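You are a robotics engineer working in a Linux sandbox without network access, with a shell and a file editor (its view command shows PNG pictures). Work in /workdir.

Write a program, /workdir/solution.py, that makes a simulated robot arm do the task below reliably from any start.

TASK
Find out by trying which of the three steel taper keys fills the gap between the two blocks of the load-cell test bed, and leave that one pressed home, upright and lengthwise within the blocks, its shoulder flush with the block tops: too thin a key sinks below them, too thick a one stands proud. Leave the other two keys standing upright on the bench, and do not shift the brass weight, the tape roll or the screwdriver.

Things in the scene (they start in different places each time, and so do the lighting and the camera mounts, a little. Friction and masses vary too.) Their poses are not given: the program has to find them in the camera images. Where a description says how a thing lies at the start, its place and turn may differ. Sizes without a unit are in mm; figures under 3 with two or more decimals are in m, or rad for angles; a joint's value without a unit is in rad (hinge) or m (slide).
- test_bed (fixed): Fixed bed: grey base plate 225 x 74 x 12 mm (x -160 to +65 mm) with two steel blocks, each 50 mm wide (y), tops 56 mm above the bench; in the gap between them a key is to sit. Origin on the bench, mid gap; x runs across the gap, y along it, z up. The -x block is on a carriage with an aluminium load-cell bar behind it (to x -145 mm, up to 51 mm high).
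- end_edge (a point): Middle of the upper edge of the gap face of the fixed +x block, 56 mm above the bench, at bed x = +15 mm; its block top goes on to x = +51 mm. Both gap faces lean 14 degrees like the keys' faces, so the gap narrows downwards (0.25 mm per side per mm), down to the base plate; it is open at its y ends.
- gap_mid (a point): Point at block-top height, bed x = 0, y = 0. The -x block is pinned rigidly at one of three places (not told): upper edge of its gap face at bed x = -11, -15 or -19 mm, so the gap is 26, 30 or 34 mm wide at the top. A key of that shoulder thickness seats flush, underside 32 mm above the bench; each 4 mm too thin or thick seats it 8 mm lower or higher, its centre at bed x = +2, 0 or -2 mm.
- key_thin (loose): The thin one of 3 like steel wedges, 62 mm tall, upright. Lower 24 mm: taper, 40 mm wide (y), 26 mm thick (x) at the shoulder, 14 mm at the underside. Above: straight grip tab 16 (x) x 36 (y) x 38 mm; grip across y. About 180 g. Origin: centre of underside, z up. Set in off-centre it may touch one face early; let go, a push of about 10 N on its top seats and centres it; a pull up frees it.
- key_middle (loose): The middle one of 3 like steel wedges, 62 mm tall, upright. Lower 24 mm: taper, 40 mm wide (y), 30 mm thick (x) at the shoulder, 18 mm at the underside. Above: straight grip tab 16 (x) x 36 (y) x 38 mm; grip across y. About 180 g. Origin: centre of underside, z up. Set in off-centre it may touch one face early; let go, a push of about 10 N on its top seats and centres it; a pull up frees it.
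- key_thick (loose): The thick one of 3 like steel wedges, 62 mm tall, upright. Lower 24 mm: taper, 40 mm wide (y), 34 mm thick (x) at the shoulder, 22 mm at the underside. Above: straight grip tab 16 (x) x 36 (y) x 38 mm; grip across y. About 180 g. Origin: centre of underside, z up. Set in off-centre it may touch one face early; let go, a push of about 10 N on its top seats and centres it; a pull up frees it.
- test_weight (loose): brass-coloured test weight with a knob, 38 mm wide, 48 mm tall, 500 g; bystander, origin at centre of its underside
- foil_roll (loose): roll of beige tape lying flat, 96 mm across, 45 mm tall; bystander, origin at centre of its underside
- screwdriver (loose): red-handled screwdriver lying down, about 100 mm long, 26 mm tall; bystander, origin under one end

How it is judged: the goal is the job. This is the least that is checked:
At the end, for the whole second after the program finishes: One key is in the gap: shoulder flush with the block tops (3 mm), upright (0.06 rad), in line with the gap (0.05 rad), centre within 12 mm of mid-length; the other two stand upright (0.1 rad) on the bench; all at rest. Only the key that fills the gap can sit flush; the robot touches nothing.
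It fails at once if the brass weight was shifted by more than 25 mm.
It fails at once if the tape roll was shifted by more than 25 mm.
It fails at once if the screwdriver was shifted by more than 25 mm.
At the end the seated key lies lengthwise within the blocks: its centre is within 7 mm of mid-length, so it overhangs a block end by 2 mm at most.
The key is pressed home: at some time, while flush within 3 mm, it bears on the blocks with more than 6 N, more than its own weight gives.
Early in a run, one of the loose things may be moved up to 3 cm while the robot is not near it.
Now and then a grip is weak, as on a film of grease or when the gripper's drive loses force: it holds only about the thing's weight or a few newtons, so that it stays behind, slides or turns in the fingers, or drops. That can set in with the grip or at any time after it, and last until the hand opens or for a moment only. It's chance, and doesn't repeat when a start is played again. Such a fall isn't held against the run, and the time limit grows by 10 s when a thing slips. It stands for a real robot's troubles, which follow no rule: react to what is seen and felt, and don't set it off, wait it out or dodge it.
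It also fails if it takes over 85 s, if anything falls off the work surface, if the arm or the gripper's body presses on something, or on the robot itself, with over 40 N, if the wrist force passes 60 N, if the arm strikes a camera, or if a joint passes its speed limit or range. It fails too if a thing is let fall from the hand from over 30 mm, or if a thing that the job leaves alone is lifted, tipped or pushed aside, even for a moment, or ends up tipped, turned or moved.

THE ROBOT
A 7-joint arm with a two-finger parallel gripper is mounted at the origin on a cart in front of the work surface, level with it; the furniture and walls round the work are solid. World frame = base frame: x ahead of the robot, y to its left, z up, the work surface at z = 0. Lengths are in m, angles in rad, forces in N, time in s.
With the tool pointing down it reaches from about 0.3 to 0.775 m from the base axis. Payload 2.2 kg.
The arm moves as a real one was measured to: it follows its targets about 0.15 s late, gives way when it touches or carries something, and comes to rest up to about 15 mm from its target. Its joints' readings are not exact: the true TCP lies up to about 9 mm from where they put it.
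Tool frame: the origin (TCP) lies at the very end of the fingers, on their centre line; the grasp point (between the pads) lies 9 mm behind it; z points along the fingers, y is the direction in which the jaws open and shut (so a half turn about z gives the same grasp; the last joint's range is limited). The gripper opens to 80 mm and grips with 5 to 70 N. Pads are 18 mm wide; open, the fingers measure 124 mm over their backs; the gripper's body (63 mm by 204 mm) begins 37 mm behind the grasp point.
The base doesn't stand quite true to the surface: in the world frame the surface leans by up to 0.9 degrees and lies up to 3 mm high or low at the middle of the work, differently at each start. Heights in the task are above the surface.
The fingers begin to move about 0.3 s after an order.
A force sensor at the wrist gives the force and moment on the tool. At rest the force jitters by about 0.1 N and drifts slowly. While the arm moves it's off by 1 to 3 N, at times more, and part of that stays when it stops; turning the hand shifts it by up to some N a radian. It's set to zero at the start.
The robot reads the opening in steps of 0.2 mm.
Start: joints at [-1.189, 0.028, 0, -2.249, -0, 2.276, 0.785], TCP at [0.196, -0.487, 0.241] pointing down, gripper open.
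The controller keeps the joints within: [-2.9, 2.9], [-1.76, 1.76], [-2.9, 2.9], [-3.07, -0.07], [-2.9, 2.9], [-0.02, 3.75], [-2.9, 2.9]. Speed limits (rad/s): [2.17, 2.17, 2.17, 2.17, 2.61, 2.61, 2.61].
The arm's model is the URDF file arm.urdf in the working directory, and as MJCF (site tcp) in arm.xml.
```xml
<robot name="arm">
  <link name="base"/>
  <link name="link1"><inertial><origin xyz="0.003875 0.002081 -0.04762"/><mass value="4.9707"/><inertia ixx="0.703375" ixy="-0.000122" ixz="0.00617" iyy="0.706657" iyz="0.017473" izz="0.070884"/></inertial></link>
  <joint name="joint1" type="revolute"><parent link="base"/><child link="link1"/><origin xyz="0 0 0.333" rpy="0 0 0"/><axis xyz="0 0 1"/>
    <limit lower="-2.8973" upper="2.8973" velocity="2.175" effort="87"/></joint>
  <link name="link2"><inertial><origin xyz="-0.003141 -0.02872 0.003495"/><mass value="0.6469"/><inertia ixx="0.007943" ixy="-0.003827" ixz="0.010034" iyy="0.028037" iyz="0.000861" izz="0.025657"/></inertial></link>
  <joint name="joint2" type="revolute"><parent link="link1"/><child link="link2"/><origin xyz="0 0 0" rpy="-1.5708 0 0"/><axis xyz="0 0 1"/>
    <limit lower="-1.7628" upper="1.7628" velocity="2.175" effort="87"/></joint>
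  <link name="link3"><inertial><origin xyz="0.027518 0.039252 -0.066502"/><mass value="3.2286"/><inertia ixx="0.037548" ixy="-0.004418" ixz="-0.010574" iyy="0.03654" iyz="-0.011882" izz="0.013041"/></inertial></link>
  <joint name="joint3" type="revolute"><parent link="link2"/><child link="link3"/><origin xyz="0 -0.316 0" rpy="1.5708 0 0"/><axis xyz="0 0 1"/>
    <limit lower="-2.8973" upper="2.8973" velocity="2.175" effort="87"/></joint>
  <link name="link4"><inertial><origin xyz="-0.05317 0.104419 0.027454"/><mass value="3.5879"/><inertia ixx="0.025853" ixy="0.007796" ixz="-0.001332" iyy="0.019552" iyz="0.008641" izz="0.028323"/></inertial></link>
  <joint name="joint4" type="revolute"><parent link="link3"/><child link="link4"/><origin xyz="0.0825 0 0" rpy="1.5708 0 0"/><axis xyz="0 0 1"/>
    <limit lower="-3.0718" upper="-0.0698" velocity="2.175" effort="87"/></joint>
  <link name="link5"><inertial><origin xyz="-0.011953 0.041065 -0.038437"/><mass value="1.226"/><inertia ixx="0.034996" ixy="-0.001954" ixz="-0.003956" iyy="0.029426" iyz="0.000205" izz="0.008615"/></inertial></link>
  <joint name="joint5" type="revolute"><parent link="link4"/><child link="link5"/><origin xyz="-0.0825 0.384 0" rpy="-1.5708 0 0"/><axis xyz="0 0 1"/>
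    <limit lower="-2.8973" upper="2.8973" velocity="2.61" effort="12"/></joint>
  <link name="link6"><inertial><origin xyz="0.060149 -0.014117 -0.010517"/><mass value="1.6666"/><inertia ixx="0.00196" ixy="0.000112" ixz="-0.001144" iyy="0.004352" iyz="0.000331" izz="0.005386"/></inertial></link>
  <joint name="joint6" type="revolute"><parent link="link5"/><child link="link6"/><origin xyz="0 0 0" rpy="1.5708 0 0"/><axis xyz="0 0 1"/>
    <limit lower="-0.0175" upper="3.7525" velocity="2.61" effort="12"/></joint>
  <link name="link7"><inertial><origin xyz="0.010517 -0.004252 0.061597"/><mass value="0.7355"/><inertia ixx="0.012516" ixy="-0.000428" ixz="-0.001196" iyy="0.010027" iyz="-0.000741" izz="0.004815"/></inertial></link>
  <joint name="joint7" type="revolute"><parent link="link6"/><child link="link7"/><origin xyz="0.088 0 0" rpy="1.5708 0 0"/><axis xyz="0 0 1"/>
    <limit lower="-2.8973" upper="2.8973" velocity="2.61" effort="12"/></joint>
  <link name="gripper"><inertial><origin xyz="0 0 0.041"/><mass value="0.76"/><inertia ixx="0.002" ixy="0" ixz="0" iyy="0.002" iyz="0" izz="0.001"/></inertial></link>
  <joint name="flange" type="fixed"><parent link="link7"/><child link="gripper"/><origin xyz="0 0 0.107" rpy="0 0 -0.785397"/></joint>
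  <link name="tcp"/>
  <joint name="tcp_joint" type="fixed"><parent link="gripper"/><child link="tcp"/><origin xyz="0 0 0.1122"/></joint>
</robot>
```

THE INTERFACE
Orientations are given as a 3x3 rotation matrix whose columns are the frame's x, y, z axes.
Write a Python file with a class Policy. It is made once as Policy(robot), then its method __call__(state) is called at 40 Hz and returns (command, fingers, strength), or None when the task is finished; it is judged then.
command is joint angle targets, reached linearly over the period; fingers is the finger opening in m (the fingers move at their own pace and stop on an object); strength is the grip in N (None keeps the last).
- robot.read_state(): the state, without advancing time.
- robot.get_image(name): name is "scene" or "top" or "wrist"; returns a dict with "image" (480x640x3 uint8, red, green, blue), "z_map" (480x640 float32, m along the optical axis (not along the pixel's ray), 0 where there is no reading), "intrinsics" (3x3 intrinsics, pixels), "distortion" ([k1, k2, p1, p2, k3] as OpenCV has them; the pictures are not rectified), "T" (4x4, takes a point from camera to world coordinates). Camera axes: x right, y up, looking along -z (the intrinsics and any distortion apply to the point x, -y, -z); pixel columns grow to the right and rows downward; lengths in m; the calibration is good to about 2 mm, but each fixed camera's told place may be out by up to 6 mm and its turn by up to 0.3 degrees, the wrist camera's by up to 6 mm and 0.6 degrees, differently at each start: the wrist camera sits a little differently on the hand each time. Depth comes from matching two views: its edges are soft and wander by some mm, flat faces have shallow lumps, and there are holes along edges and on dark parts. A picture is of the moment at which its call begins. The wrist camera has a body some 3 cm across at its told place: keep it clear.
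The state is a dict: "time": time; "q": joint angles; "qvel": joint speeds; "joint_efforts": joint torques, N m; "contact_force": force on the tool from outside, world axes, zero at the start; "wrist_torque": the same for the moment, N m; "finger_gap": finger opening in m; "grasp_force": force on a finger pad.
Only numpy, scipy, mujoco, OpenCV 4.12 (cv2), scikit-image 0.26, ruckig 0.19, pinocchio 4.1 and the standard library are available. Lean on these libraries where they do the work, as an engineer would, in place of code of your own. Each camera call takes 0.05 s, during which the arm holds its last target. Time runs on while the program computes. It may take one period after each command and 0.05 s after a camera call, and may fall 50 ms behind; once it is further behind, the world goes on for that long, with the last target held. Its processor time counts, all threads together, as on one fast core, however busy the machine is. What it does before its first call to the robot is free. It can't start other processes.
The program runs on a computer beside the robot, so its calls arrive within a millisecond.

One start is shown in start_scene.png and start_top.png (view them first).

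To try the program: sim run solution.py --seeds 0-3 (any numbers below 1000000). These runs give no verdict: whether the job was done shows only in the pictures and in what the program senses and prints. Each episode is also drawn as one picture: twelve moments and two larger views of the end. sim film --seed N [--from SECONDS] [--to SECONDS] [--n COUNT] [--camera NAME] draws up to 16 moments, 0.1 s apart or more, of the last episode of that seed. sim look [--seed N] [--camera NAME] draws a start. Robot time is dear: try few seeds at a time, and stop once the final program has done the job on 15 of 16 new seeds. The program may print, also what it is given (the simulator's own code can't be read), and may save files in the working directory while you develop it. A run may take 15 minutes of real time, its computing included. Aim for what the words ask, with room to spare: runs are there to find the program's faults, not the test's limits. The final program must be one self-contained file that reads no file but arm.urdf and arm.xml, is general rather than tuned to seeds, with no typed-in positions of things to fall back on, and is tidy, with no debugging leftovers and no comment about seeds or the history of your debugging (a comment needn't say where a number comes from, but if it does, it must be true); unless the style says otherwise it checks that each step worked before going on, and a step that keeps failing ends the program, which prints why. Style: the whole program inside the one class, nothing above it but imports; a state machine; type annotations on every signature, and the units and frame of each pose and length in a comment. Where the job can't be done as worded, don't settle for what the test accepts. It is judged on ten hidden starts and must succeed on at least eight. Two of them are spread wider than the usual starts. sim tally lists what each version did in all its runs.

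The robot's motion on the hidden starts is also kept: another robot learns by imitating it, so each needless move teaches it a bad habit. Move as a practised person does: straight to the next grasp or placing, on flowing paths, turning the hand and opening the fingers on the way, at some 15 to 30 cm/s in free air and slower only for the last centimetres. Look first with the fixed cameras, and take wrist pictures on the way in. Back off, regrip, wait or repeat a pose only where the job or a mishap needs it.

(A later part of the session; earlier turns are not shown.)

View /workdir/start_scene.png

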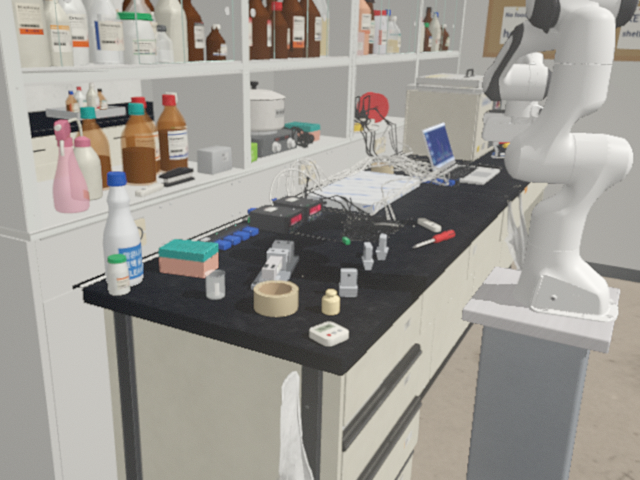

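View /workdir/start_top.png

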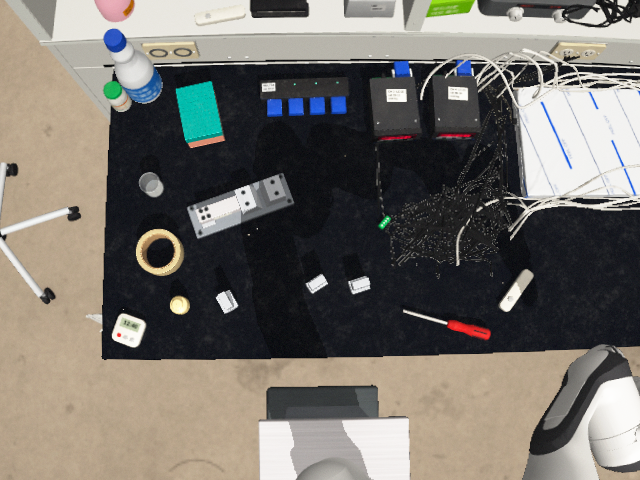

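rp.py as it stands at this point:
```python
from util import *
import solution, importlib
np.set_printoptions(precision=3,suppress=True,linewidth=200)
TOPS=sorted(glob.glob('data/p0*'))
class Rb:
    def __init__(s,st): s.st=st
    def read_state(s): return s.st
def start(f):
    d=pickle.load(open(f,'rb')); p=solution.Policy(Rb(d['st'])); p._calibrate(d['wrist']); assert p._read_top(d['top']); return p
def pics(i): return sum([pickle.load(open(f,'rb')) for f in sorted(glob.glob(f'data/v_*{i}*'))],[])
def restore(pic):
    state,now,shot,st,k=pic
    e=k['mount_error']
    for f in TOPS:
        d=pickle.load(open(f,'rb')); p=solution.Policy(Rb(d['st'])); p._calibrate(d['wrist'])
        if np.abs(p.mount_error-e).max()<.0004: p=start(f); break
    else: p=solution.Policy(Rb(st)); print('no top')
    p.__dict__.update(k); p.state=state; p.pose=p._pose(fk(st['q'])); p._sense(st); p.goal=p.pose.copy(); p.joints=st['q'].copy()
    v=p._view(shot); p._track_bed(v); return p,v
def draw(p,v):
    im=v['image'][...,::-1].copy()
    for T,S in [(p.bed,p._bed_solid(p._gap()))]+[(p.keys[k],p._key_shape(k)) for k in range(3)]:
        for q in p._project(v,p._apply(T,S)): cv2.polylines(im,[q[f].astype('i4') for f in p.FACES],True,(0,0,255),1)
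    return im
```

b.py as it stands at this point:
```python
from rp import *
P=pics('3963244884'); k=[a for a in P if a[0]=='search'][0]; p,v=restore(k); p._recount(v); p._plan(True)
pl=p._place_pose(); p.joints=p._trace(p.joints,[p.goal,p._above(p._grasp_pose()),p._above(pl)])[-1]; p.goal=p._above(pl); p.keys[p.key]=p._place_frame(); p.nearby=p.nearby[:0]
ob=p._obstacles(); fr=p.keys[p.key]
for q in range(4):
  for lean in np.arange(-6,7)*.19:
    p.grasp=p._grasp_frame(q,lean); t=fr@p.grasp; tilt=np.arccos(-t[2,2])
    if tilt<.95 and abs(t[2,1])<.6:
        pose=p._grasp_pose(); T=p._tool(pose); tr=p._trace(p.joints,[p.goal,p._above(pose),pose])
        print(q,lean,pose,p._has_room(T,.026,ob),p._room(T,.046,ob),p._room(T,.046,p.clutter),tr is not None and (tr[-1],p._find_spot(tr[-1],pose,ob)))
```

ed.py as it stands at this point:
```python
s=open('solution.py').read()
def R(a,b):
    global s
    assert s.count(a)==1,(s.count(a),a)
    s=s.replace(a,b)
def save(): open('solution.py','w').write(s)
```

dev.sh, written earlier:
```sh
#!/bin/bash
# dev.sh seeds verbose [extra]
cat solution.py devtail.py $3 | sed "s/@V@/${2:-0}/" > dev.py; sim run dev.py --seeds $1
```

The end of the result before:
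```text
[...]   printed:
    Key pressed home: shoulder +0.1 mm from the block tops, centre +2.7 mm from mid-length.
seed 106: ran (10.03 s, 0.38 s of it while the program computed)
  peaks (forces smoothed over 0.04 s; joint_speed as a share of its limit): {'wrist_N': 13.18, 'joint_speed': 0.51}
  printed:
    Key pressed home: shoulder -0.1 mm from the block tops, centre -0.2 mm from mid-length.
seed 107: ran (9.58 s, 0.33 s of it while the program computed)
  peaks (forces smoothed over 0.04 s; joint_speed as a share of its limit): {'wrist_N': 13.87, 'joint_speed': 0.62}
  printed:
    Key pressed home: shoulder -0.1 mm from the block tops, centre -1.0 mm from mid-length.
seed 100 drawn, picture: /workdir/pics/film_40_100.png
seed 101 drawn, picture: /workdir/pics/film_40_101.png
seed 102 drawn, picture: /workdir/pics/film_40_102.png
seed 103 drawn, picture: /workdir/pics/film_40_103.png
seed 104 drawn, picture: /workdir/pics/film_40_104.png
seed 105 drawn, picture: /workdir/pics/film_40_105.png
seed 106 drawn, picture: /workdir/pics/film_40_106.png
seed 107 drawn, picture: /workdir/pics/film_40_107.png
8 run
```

```bash
cd /workdir; python -c "
import cv2,numpy as np
I=[cv2.resize(cv2.imread(f'pics/film_40_{i}.png')[675:],None,fx=.8,fy=.8) for i in range(100,108)]
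cv2.imwrite('m.png',np.vstack([np.hstack(I[i:i+2]) for i in range(0,8,2)]))"
```

View /workdir/m.png

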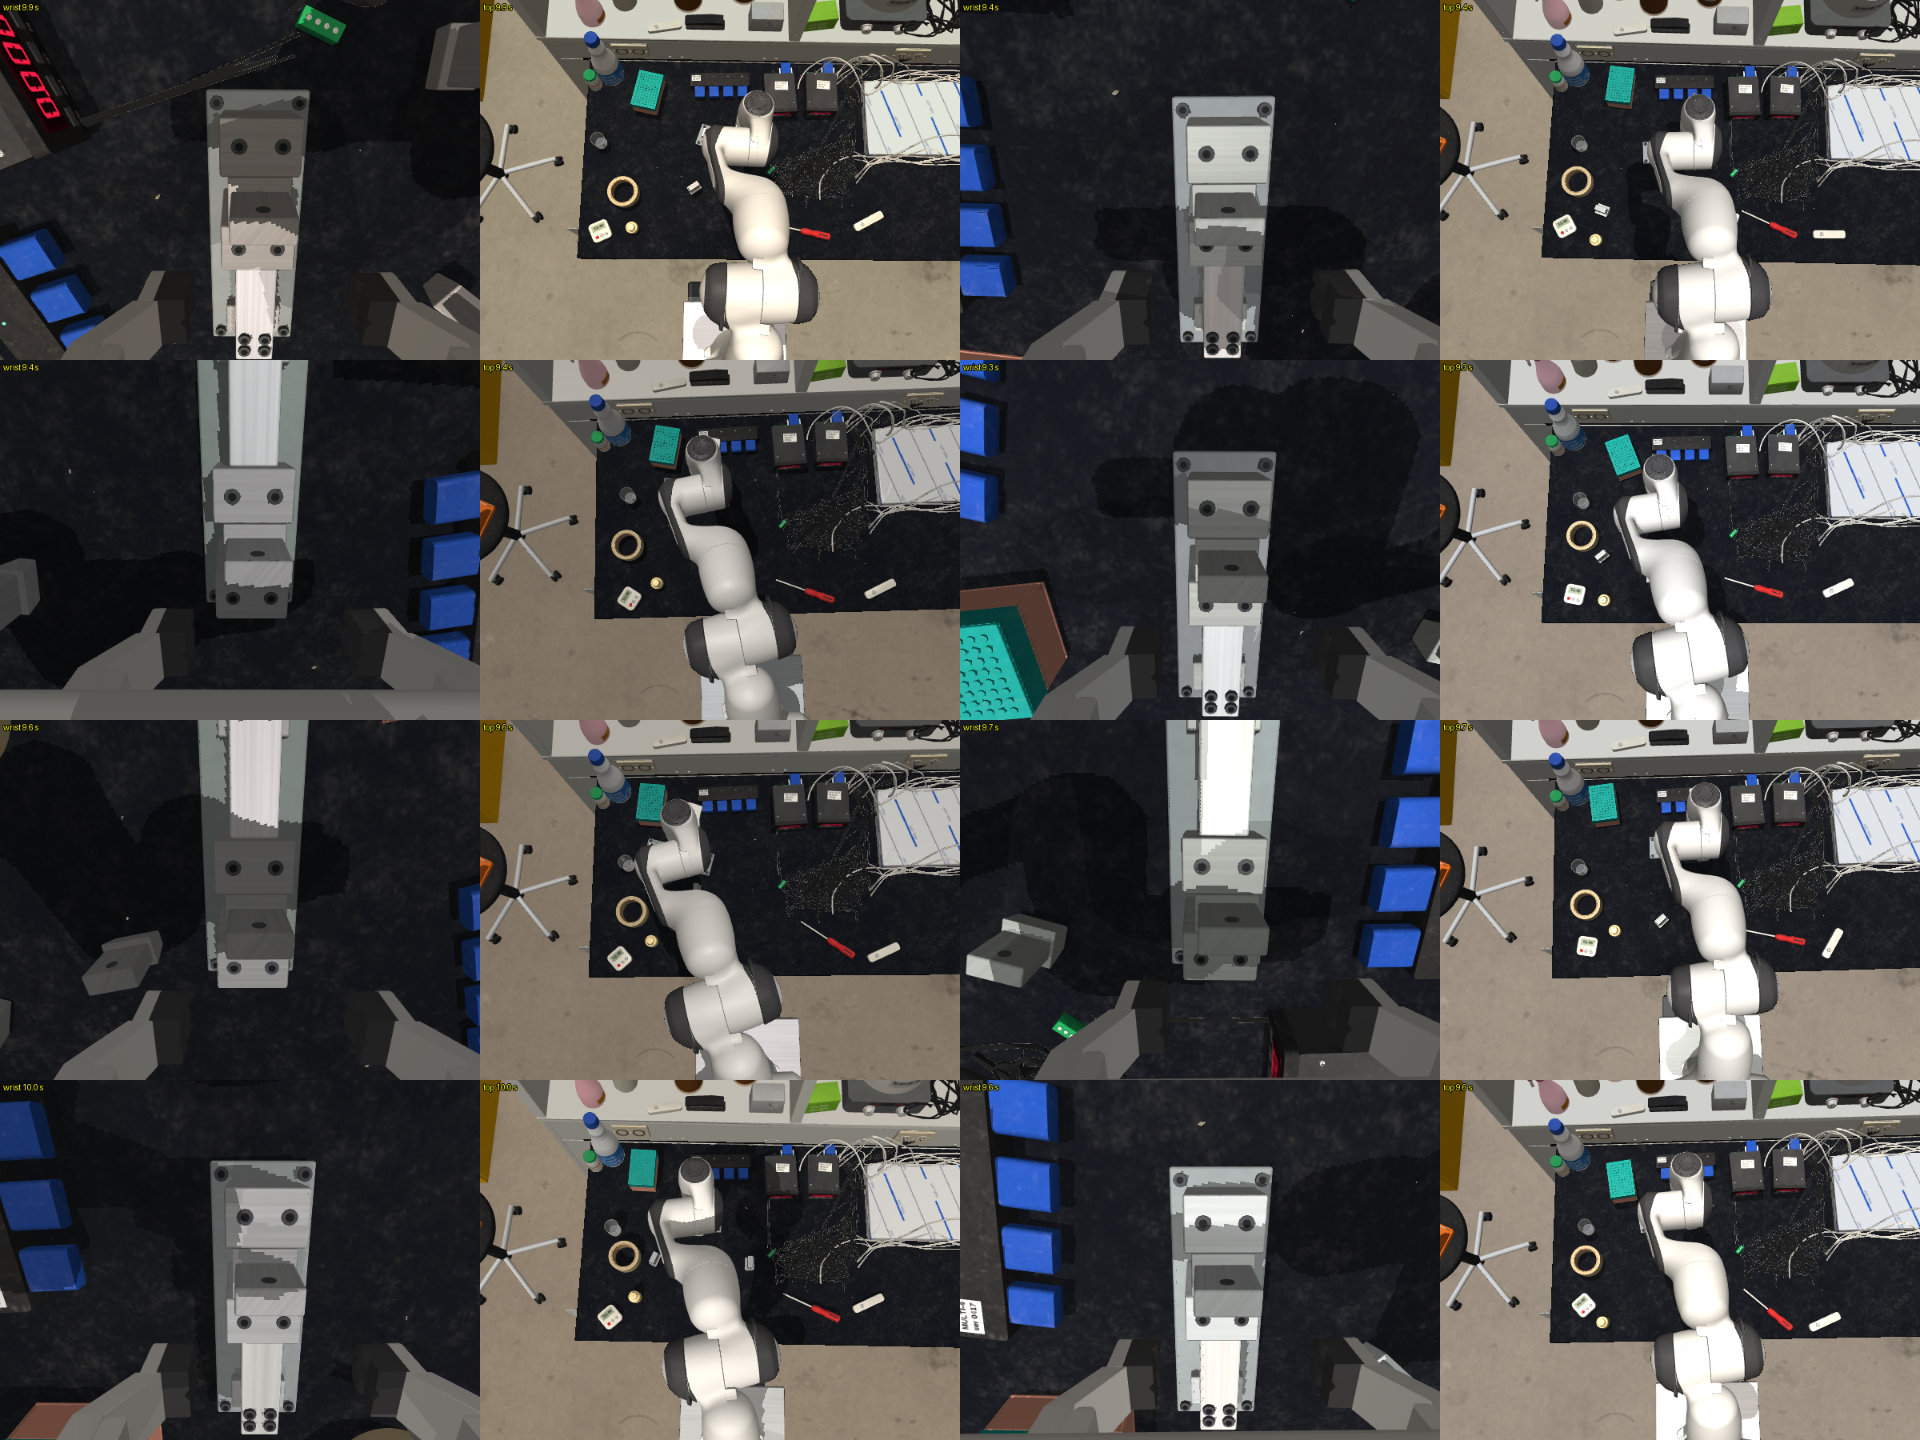

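```bash
cd /workdir; cat > b.py <<'E'
from rp import *
def mod(im,g): return np.clip(im*np.array(g),0,255).astype('u1')
for g in [(1,1,1),(.6,.6,.6),(.45,.45,.45),(1.3,1.3,1.3),(1,.92,.8),(.8,.92,1)]:
    bad=0
    for f in TOPS:
        d=pickle.load(open(f,'rb')); p0=start(f); p=solution.Policy(Rb(d['st'])); ok=p._read_top(dict(d['top'],image=mod(d['top']['image'],g)))
        w=lambda p:p.keys[p.guesses[0][0].index(p.guesses[0][1])][:2,3]
        bad+= not(ok and np.linalg.norm(w(p)-w(p0))<.003)
    print(g,'bad',bad)
V=[];S=[];B=[]
for f in sorted(glob.glob('data/v_*_000.pk')):
    for state,now,shot,st,k in pickle.load(open(f,'rb'))[1::2]:
        W=cloud(shot); p=solution.Policy(Rb(st)); p.__dict__.update(k); hsv=cv2.cvtColor(shot['image'],cv2.COLOR_RGB2HSV); L=p._local(k['bed'],W)
        m=(abs(L[...,2]-.056)<.002)&(abs(abs(L[...,0])-.033)<.01)&(abs(L[...,1])<.008)
        if m.sum()>300: V.append(np.percentile(hsv[m][:,2],10)); S.append(np.percentile(hsv[m][:,1],90))
        b=abs(L[...,2])<.004; B.append(p._metal(shot['image'])[b].mean())
print('block value',np.percentile(V,[0,10,50]),'sat',np.percentile(S,[50,90,100]),'bench as metal',np.nanpercentile(B,[50,90,100]))
E
OMP_NUM_THREADS=1 timeout 900 python b.py 2>&1 | tail
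```

```text
(1, 1, 1) bad 0
(0.6, 0.6, 0.6) bad 0
(0.45, 0.45, 0.45) bad 0
(1.3, 1.3, 1.3) bad 0
(1, 0.92, 0.8) bad 1
(0.8, 0.92, 1) bad 0
block value [201.  204.  212.5] sat [6. 6. 6.] bench as metal [0.045 0.695 0.788]
```

```bash
cd /workdir; python - <<'E'
from ed import *
R("self._update_bench(points[~metal][::20])","self._update_bench(points[::30])")
save()
E
cat > inj.py <<'E'
Dev=Policy
class Policy(Dev):
    t0=None
    def _read_top(s,shot):
        r=super()._read_top(shot); sz,g=s.guesses[0]; a=np.random.default_rng().uniform(0,7); k=sz.index(g)
        s.keys[k]=s._frame((.03*np.cos(a),.03*np.sin(a),0))@s.keys[k]@s._frame(turn=(0,0,.3)); return r
    def __call__(s,st):
        r=super().__call__(st)
        if s.t0 is None and s.state=='lower': s.t0=s.now+np.random.default_rng().uniform(-.2,.3); s.t0=max(s.t0,s.now); print('DROP order at',s.t0)
        if r is not None and s.t0 and s.t0<s.now<s.t0+.2: r=(r[0],.045,r[2])
        return r
E
./dev.sh 20-22 0 inj.py | cut -c1-170
```

```text
seed 20: ran (10.7 s, 0.3 s of it while the program computed)
  peaks (forces smoothed over 0.04 s; joint_speed as a share of its limit): {'wrist_N': 15.38, 'joint_speed': 0.46}
  printed:
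    id 1799219724800880643
    0.42 -> choose pose [ 195.6 -487.1  239.2] [-1.189  0.004  0.   ] err [ 0. -0.  0. -0. -0. -0.] F [-0.1  0.  -0. ] gap 80.5 gf 0.0
      guess ((2, 0, 1), 2) mount [ 1.2  1.1 -2.7]
    0.45 -> reach pose [ 195.6 -487.1  239.2] [-1.189  0.004  0.   ] err [-0. -0.  0. -0. -0. -0.] F [-0.1  0.1 -0. ] gap 80.5 gf 0.0
    4.85 -> grip pose [550.1 263.7  48.3] [ 0.922 -0.002 -0.024] err [-0.5  0.   0.6  5.   0.6  1.5] F [-0.4 -2.2 -0.4] gap 58.0 gf 0.0
    5.17 -> carry pose [550.1 263.5  48.1] [ 0.922 -0.001 -0.024] err [-0.5 -0.2  0.3  4.9  1.   1.6] F [-0.4 -1.9 -1.1] gap 35.8 gf 40.0
    7.17 -> lower pose [672.4 -25.1 135.7] [ 1.584  0.024 -0.018] err [-10.7   2.3   0.2 -10.6  -5.3   2.8] F [ 0.8 -3.3 -1.5] gap 35.8 gf 40.0
    DROP order at 7.175
       8.10 held 1.00 [ -0.3   0.  -57.4] [ 0. -0. -0.] 40.0 seat -0.1
    8.10 -> release pose [682.8 -25.5  99.5] [ 1.589  0.024 -0.021] err [0. 0. 0. 0. 0. 0.] F [-6.  -1.3 14.3] gap 35.0 gf 40.0
    8.50 -> inspect pose [682.9 -25.4  99.9] [ 1.589  0.024 -0.022] err [  0.1   0.  -59.6   0.    0.   -0.6] F [-0.1 -2.6  0. ] gap 41.2 gf 0.0
       SEAT [ 1.2 -0.1 -0.1] [-3. -2.  6.] True
    Key pressed home: shoulder -0.1 mm from the block tops, centre +0.1 mm from mid-length.
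    9.40 -> done pose [683.7 -26.2 160. ] [ 1.586  0.026 -0.022] err [ 0.9 -0.7  0.5 -2.5  2.6 -1.1] F [ 0.1 -2.4  0.6] gap 58.0 gf 0.0
seed 21: ran (10.08 s, 0.41 s of it while the program computed)
  peaks (forces smoothed over 0.04 s; joint_speed as a share of its limit): {'wrist_N': 16.39, 'joint_speed': 0.65}
  printed:
    id 1799219724937203455
    0.53 -> choose pose [ 195.6 -487.1  239.2] [-1.189  0.004  0.   ] err [-0. -0.  0.  0. -0. -0.] F [-0.1  0.1  0.1] gap 80.5 gf 0.0
      guess ((2, 1, 0), 0) mount [ 2.3  0.5 -1.8]
    0.56 -> reach pose [ 195.6 -487.1  239.2] [-1.189  0.004  0.   ] err [-0. -0.  0. -0. -0. -0.] F [-0.   0.1 -0.1] gap 80.5 gf 0.0
    3.86 -> grip pose [499.7  66.7  50.8] [-1.052 -0.011 -0.009] err [-0.6  0.7  1.3  5.4  1.4 -0.7] F [-0.5 -0.1 -0.7] gap 58.0 gf 0.0
    4.18 -> carry pose [499.6  66.3  50.2] [-1.053 -0.011 -0.01 ] err [-0.8  0.2  0.8  4.7  1.4 -1.4] F [-0.6 -0.1  0.2] gap 35.8 gf 40.0
    6.28 -> lower pose [652.9 132.8 131.3] [ 1.072  0.008 -0.011] err [ -15.3   -6.9   -0.2 -216.4   -1.3    3.4] F [-1.5  0.1 -1.1] gap 35.8 gf 40.0
    DROP order at 6.552514089071135
       7.48 held 1.00 [ -0.5   0.  -47.8] [    7.    -0. -3142.] 40.0 seat 0.1
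    7.48 -> release pose [668.5 139.9  86. ] [ 1.283  0.006 -0.014] err [0. 0. 0. 0. 0. 0.] F [-7.7 -2.8 14.5] gap 35.6 gf 40.0
    7.88 -> inspect pose [668.6 139.9  86.3] [ 1.283  0.006 -0.014] err [  0.1   0.1 -59.7   0.1  -0.2  -0.4] F [-0.2  0.1  0.2] gap 41.8 gf 0.0
       SEAT [-1.1 -0.1  0. ] [-3.  3.  1.] True
    Key pressed home: shoulder +0.0 mm from the block tops, centre -0.1 mm from mid-length.
    8.78 -> done pose [669.5 139.6 146.4] [ 1.282  0.007 -0.016] err [ 1.  -0.3  0.4 -1.2  1.1 -2. ] F [-0.5 -0.2 -0. ] gap 58.0 gf 0.0
seed 22: ran (8.65 s, 0.35 s of it while the program computed)
  peaks (forces smoothed over 0.04 s; joint_speed as a share of its limit): {'wrist_N': 15.58, 'joint_speed': 0.67}
  printed:
    id 1799219724909896366
    0.47 -> choose pose [ 195.6 -487.1  239.2] [-1.189  0.004  0.   ] err [-0. -0.  0. -0. -0.  0.] F [-0.1 -0.   0.2] gap 80.5 gf 0.0
      guess ((0, 1, 2), 2) mount [-2.   1.2  1.3]
    0.50 -> reach pose [ 195.6 -487.1  239.2] [-1.189  0.004  0.   ] err [-0. -0.  0. -0. -0. -0.] F [0.1 0.1 0.1] gap 80.5 gf 0.0
    3.40 -> grip pose [ 502.9 -122.2   48.5] [-0.306 -0.016 -0.014] err [-0.3  0.5  1.3  3.4 -0.3  0. ] F [ 0.4  0.1 -0.9] gap 54.1 gf 0.0
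    3.70 -> carry pose [ 502.7 -122.4   48.1] [-0.306 -0.016 -0.014] err [-0.6  0.2  0.9  2.9  0.3 -0.2] F [0.2 0.3 0.5] gap 35.8 gf 40.0
    5.12 -> lower pose [615.6 -24.8 128.7] [-1.248 -0.029  0.008] err [-32.7 -23.6  -1.2 202.2  -5.8  -0.5] F [-1.3  0.4 -2.4] gap 35.8 gf 40.0
    DROP order at 5.125
       6.05 held 1.00 [ -1.1   0.  -57.4] [ 0. -8.  0.] 40.0 seat -0.1
    6.05 -> release pose [647.7  -0.5  94.1] [-1.447 -0.016  0.007] err [0. 0. 0. 0. 0. 0.] F [-6.9  0.5 14.5] gap 35.0 gf 40.0
    6.45 -> inspect pose [647.9  -0.5  94.5] [-1.447 -0.016  0.008] err [  0.2  -0.  -59.6  -0.   -0.1   0.6] F [-0.3  0.2  0.5] gap 41.2 gf 0.0
       SEAT [ 0.5 -0.4 -0.2] [ 2.  2. 11.] True
    Key pressed home: shoulder -0.2 mm from the block tops, centre -0.4 mm from mid-length.
    7.35 -> done pose [649.3  -1.1 154.5] [-1.449 -0.018  0.007] err [ 1.6 -0.7  0.3 -1.8 -2.2 -0.2] F [-0.3 -0.   0.1] gap 58.0 gf 0.0
seed 20 drawn, picture: /workdir/pics/film_43_20.png
seed 21 drawn, picture: /workdir/pics/film_43_21.png
seed 22 drawn, picture: /workdir/pics/film_43_22.png
3 run
```

```bash
cd /workdir; sim run solution.py --seeds 200-207 | grep -v drawn
```

```text
seed 200: ran (9.94 s, 0.39 s of it while the program computed)
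  peaks (forces smoothed over 0.04 s; joint_speed as a share of its limit): {'wrist_N': 16.8, 'joint_speed': 0.44}
  printed:
    Key pressed home: shoulder +0.1 mm from the block tops, centre -1.4 mm from mid-length.
seed 201: ran (9.22 s, 0.39 s of it while the program computed)
  peaks (forces smoothed over 0.04 s; joint_speed as a share of its limit): {'wrist_N': 15.74, 'joint_speed': 0.38}
  printed:
    Key pressed home: shoulder +0.0 mm from the block tops, centre +0.1 mm from mid-length.
seed 202: ran (10.2 s, 0.35 s of it while the program computed)
  peaks (forces smoothed over 0.04 s; joint_speed as a share of its limit): {'wrist_N': 13.71, 'joint_speed': 0.46}
  printed:
    Key pressed home: shoulder +0.2 mm from the block tops, centre +0.8 mm from mid-length.
seed 203: ran (9.67 s, 0.3 s of it while the program computed)
  peaks (forces smoothed over 0.04 s; joint_speed as a share of its limit): {'wrist_N': 15.13, 'joint_speed': 0.67}
  printed:
    Key pressed home: shoulder -0.4 mm from the block tops, centre -0.2 mm from mid-length.
seed 204: ran (8.7 s, 0.28 s of it while the program computed)
  peaks (forces smoothed over 0.04 s; joint_speed as a share of its limit): {'wrist_N': 14.52, 'joint_speed': 0.63}
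  printed:
    Key pressed home: shoulder -0.3 mm from the block tops, centre -0.4 mm from mid-length.
seed 205: ran (10.03 s, 0.33 s of it while the program computed)
  peaks (forces smoothed over 0.04 s; joint_speed as a share of its limit): {'wrist_N': 14.74, 'joint_speed': 0.57}
  printed:
    Key pressed home: shoulder -0.1 mm from the block tops, centre +0.5 mm from mid-length.
seed 206: ran (11.8 s, 0.62 s of it while the program computed)
  peaks (forces smoothed over 0.04 s; joint_speed as a share of its limit): {'wrist_N': 12.94, 'joint_speed': 0.44}
  printed:
    The key slipped out of the fingers.
    Key pressed home: shoulder -0.2 mm from the block tops, centre +1.9 mm from mid-length.
seed 207: ran (9.12 s, 0.4 s of it while the program computed)
  peaks (forces smoothed over 0.04 s; joint_speed as a share of its limit): {'wrist_N': 15.37, 'joint_speed': 0.28}
  printed:
    Key pressed home: shoulder -0.1 mm from the block tops, centre -1.6 mm from mid-length.
8 run
```

```bash
cd /workdir; sim run solution.py --seeds 208-215 | grep -v drawn; sim film --seed 206 --from 3.2 --to 7.7 --n 16 --camera wrist; python -c "
import cv2,numpy as np,glob
I=[cv2.resize(cv2.imread(glob.glob(f'pics/film_*_{i}.png')[0])[675:],None,fx=.55,fy=.55) for i in range(200,216)]
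I+=[I[0]*0]*2
cv2.imwrite('m.png',np.vstack([np.hstack(I[i:i+3]) for i in range(0,18,3)]))"; sim tally solution.py
```

View /workdir/m.png

```text
seed 208: ran (9.86 s, 0.36 s of it while the program computed)
  peaks (forces smoothed over 0.04 s; joint_speed as a share of its limit): {'wrist_N': 13.16, 'joint_speed': 0.33}
  printed:
    Key pressed home: shoulder -0.2 mm from the block tops, centre +0.7 mm from mid-length.
seed 209: ran (9.14 s, 0.37 s of it while the program computed)
  peaks (forces smoothed over 0.04 s; joint_speed as a share of its limit): {'wrist_N': 14.52, 'joint_speed': 0.38}
  printed:
    Key pressed home: shoulder +0.1 mm from the block tops, centre -0.8 mm from mid-length.
seed 210: ran (9.97 s, 0.32 s of it while the program computed)
  peaks (forces smoothed over 0.04 s; joint_speed as a share of its limit): {'wrist_N': 17.74, 'joint_speed': 0.49}
  printed:
    Key pressed home: shoulder -0.2 mm from the block tops, centre +0.3 mm from mid-length.
seed 211: ran (9.78 s, 0.33 s of it while the program computed)
  peaks (forces smoothed over 0.04 s; joint_speed as a share of its limit): {'wrist_N': 15.95, 'joint_speed': 0.54}
  printed:
    Key pressed home: shoulder -0.1 mm from the block tops, centre -0.8 mm from mid-length.
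seed 212: ran (8.67 s, 0.37 s of it while the program computed)
  peaks (forces smoothed over 0.04 s; joint_speed as a share of its limit): {'wrist_N': 13.95, 'joint_speed': 0.39}
  printed:
    Key pressed home: shoulder +0.0 mm from the block tops, centre -0.6 mm from mid-length.
seed 213: ran (8.99 s, 0.34 s of it while the program computed)
  peaks (forces smoothed over 0.04 s; joint_speed as a share of its limit): {'wrist_N': 13.63, 'joint_speed': 0.49}
  printed:
    Key pressed home: shoulder -0.3 mm from the block tops, centre +2.1 mm from mid-length.
seed 214: ran (9.64 s, 0.39 s of it while the program computed)
  peaks (forces smoothed over 0.04 s; joint_speed as a share of its limit): {'wrist_N': 13.61, 'joint_speed': 0.7}
  printed:
    Key pressed home: shoulder -0.4 mm from the block tops, centre -0.3 mm from mid-length.
seed 215: ran (9.08 s, 0.36 s of it while the program computed)
  peaks (forces smoothed over 0.04 s; joint_speed as a share of its limit): {'wrist_N': 13.98, 'joint_speed': 0.48}
  printed:
    Key pressed home: shoulder -0.3 mm from the block tops, centre -1.5 mm from mid-length.
8 run
picture: /workdir/pics/part_1_206.png
version 1, probe0.py: 15 runs, on seeds 1-15; peak wrist force 0 N, highest fall 0 mm, largest shift of a thing to be left alone 0 mm
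version 2, probe1.py: 1 runs, on seeds 1; peak wrist force 3 N, highest fall 0 mm, largest shift of a thing to be left alone 0 mm
version 3, dev.py: 1 runs, on seeds 1; peak wrist force 19 N, highest fall 0 mm, largest shift of a thing to be left alone 0 mm
version 4, dev.py: 4 runs, on seeds 2-5; peak wrist force 16 N, highest fall 0 mm, largest shift of a thing to be left alone 0 mm
version 5, dev.py: 3 runs, on seeds 6-8; peak wrist force 16 N, highest fall 0 mm, largest shift of a thing to be left alone 0 mm
version 6, dev.py: 4 runs, on seeds 9-12; peak wrist force 16 N, highest fall 49 mm, largest shift of a thing to be left alone 0 mm
version 7, dev.py: 4 runs, on seeds 9-12; peak wrist force 18 N, highest fall 60 mm, largest shift of a thing to be left alone 0 mm
version 8, solution.py: 8 runs, on seeds 100-107; peak wrist force 16 N, highest fall 0 mm, largest shift of a thing to be left alone 0 mm
version 9, dev.py: 3 runs, on seeds 20-22; peak wrist force 16 N, highest fall 20 mm, largest shift of a thing to be left alone 0 mm
version 10, solution.py as it stands: 16 runs, on seeds 200-215; peak wrist force 18 N, highest fall 0 mm, largest shift of a thing to be left alone 0 mm
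```

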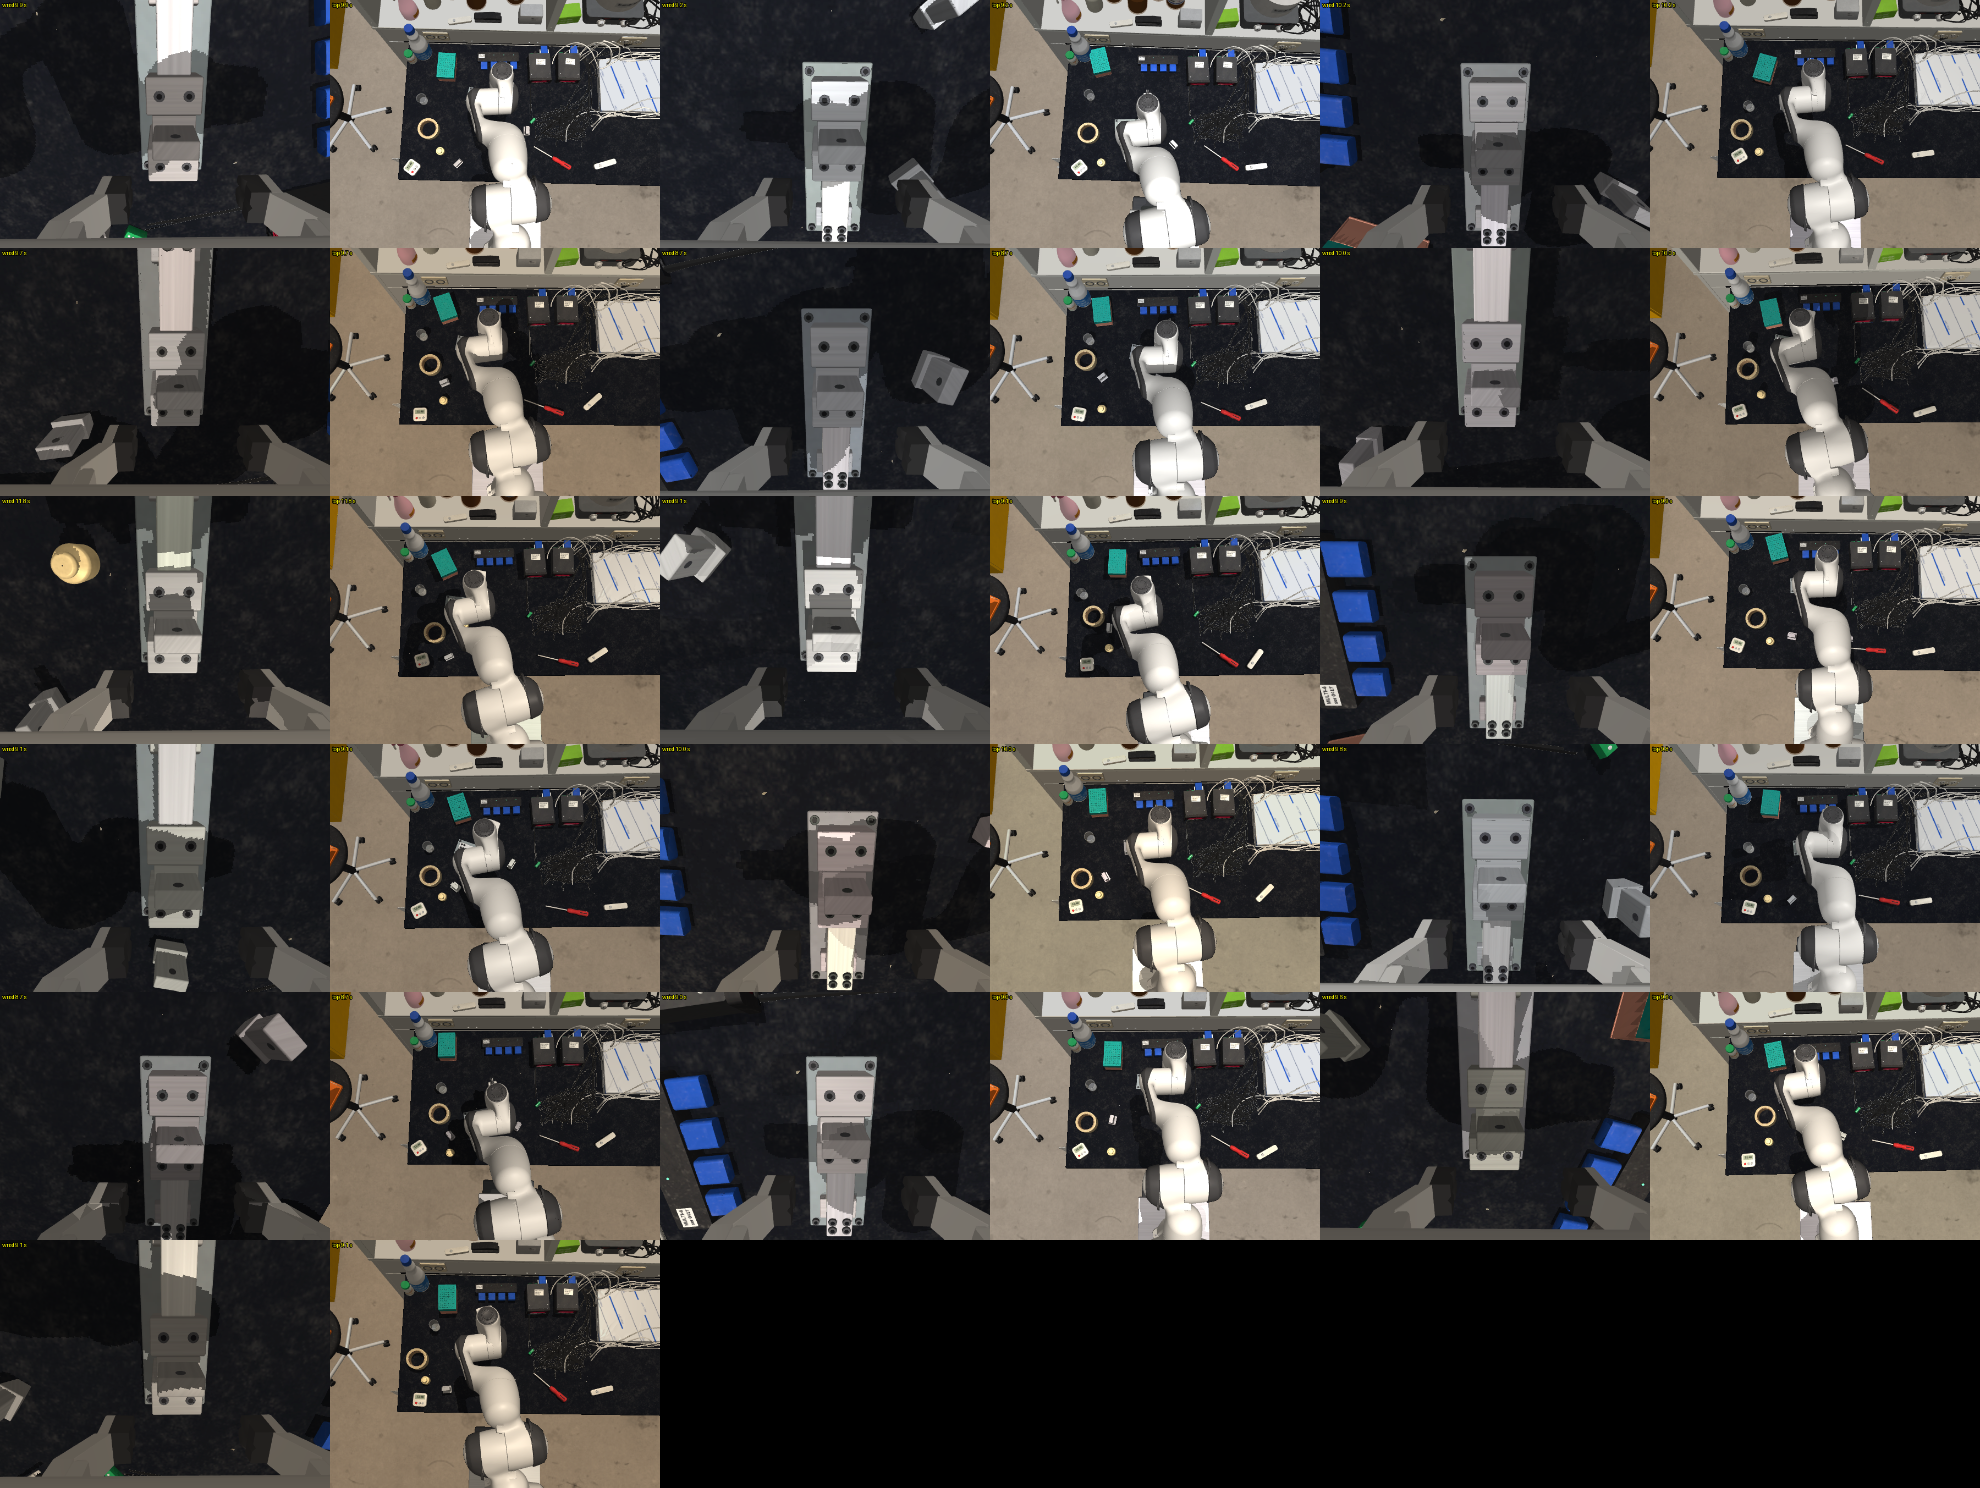

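View /workdir/pics/part_1_206.png

```bash
cd /workdir; rm -rf data old __pycache__ a.py b.py c.py dev.py dev.sh devtail.py ed.py fake.py inj*.py m.png m2.png perc.txt probe*.py rp.py sysid.py t_top.py tl.py util.py; ls; grep -n -i "seed\|debug\|open(" solution.py; sim tally solution.py | tail -1
```

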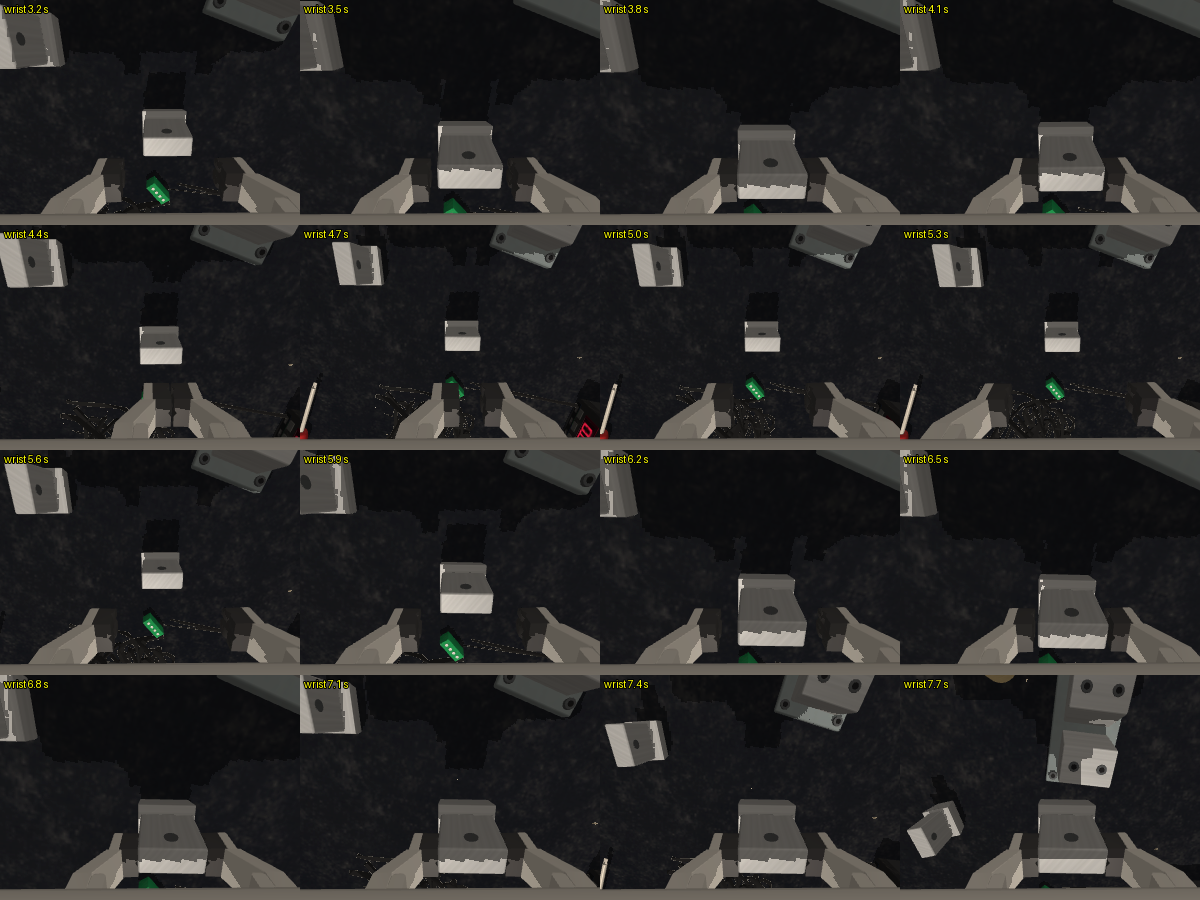

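```text
arm.urdf
arm.xml
pics
solution.py
start_scene.png
start_top.png
211:        yield from self._open()
266:        yield from self._open()
351:    def _open(self) -> Activity:
version 10, solution.py as it stands: 16 runs, on seeds 200-215; peak wrist force 18 N, highest fall 0 mm, largest shift of a thing to be left alone 0 mm
```

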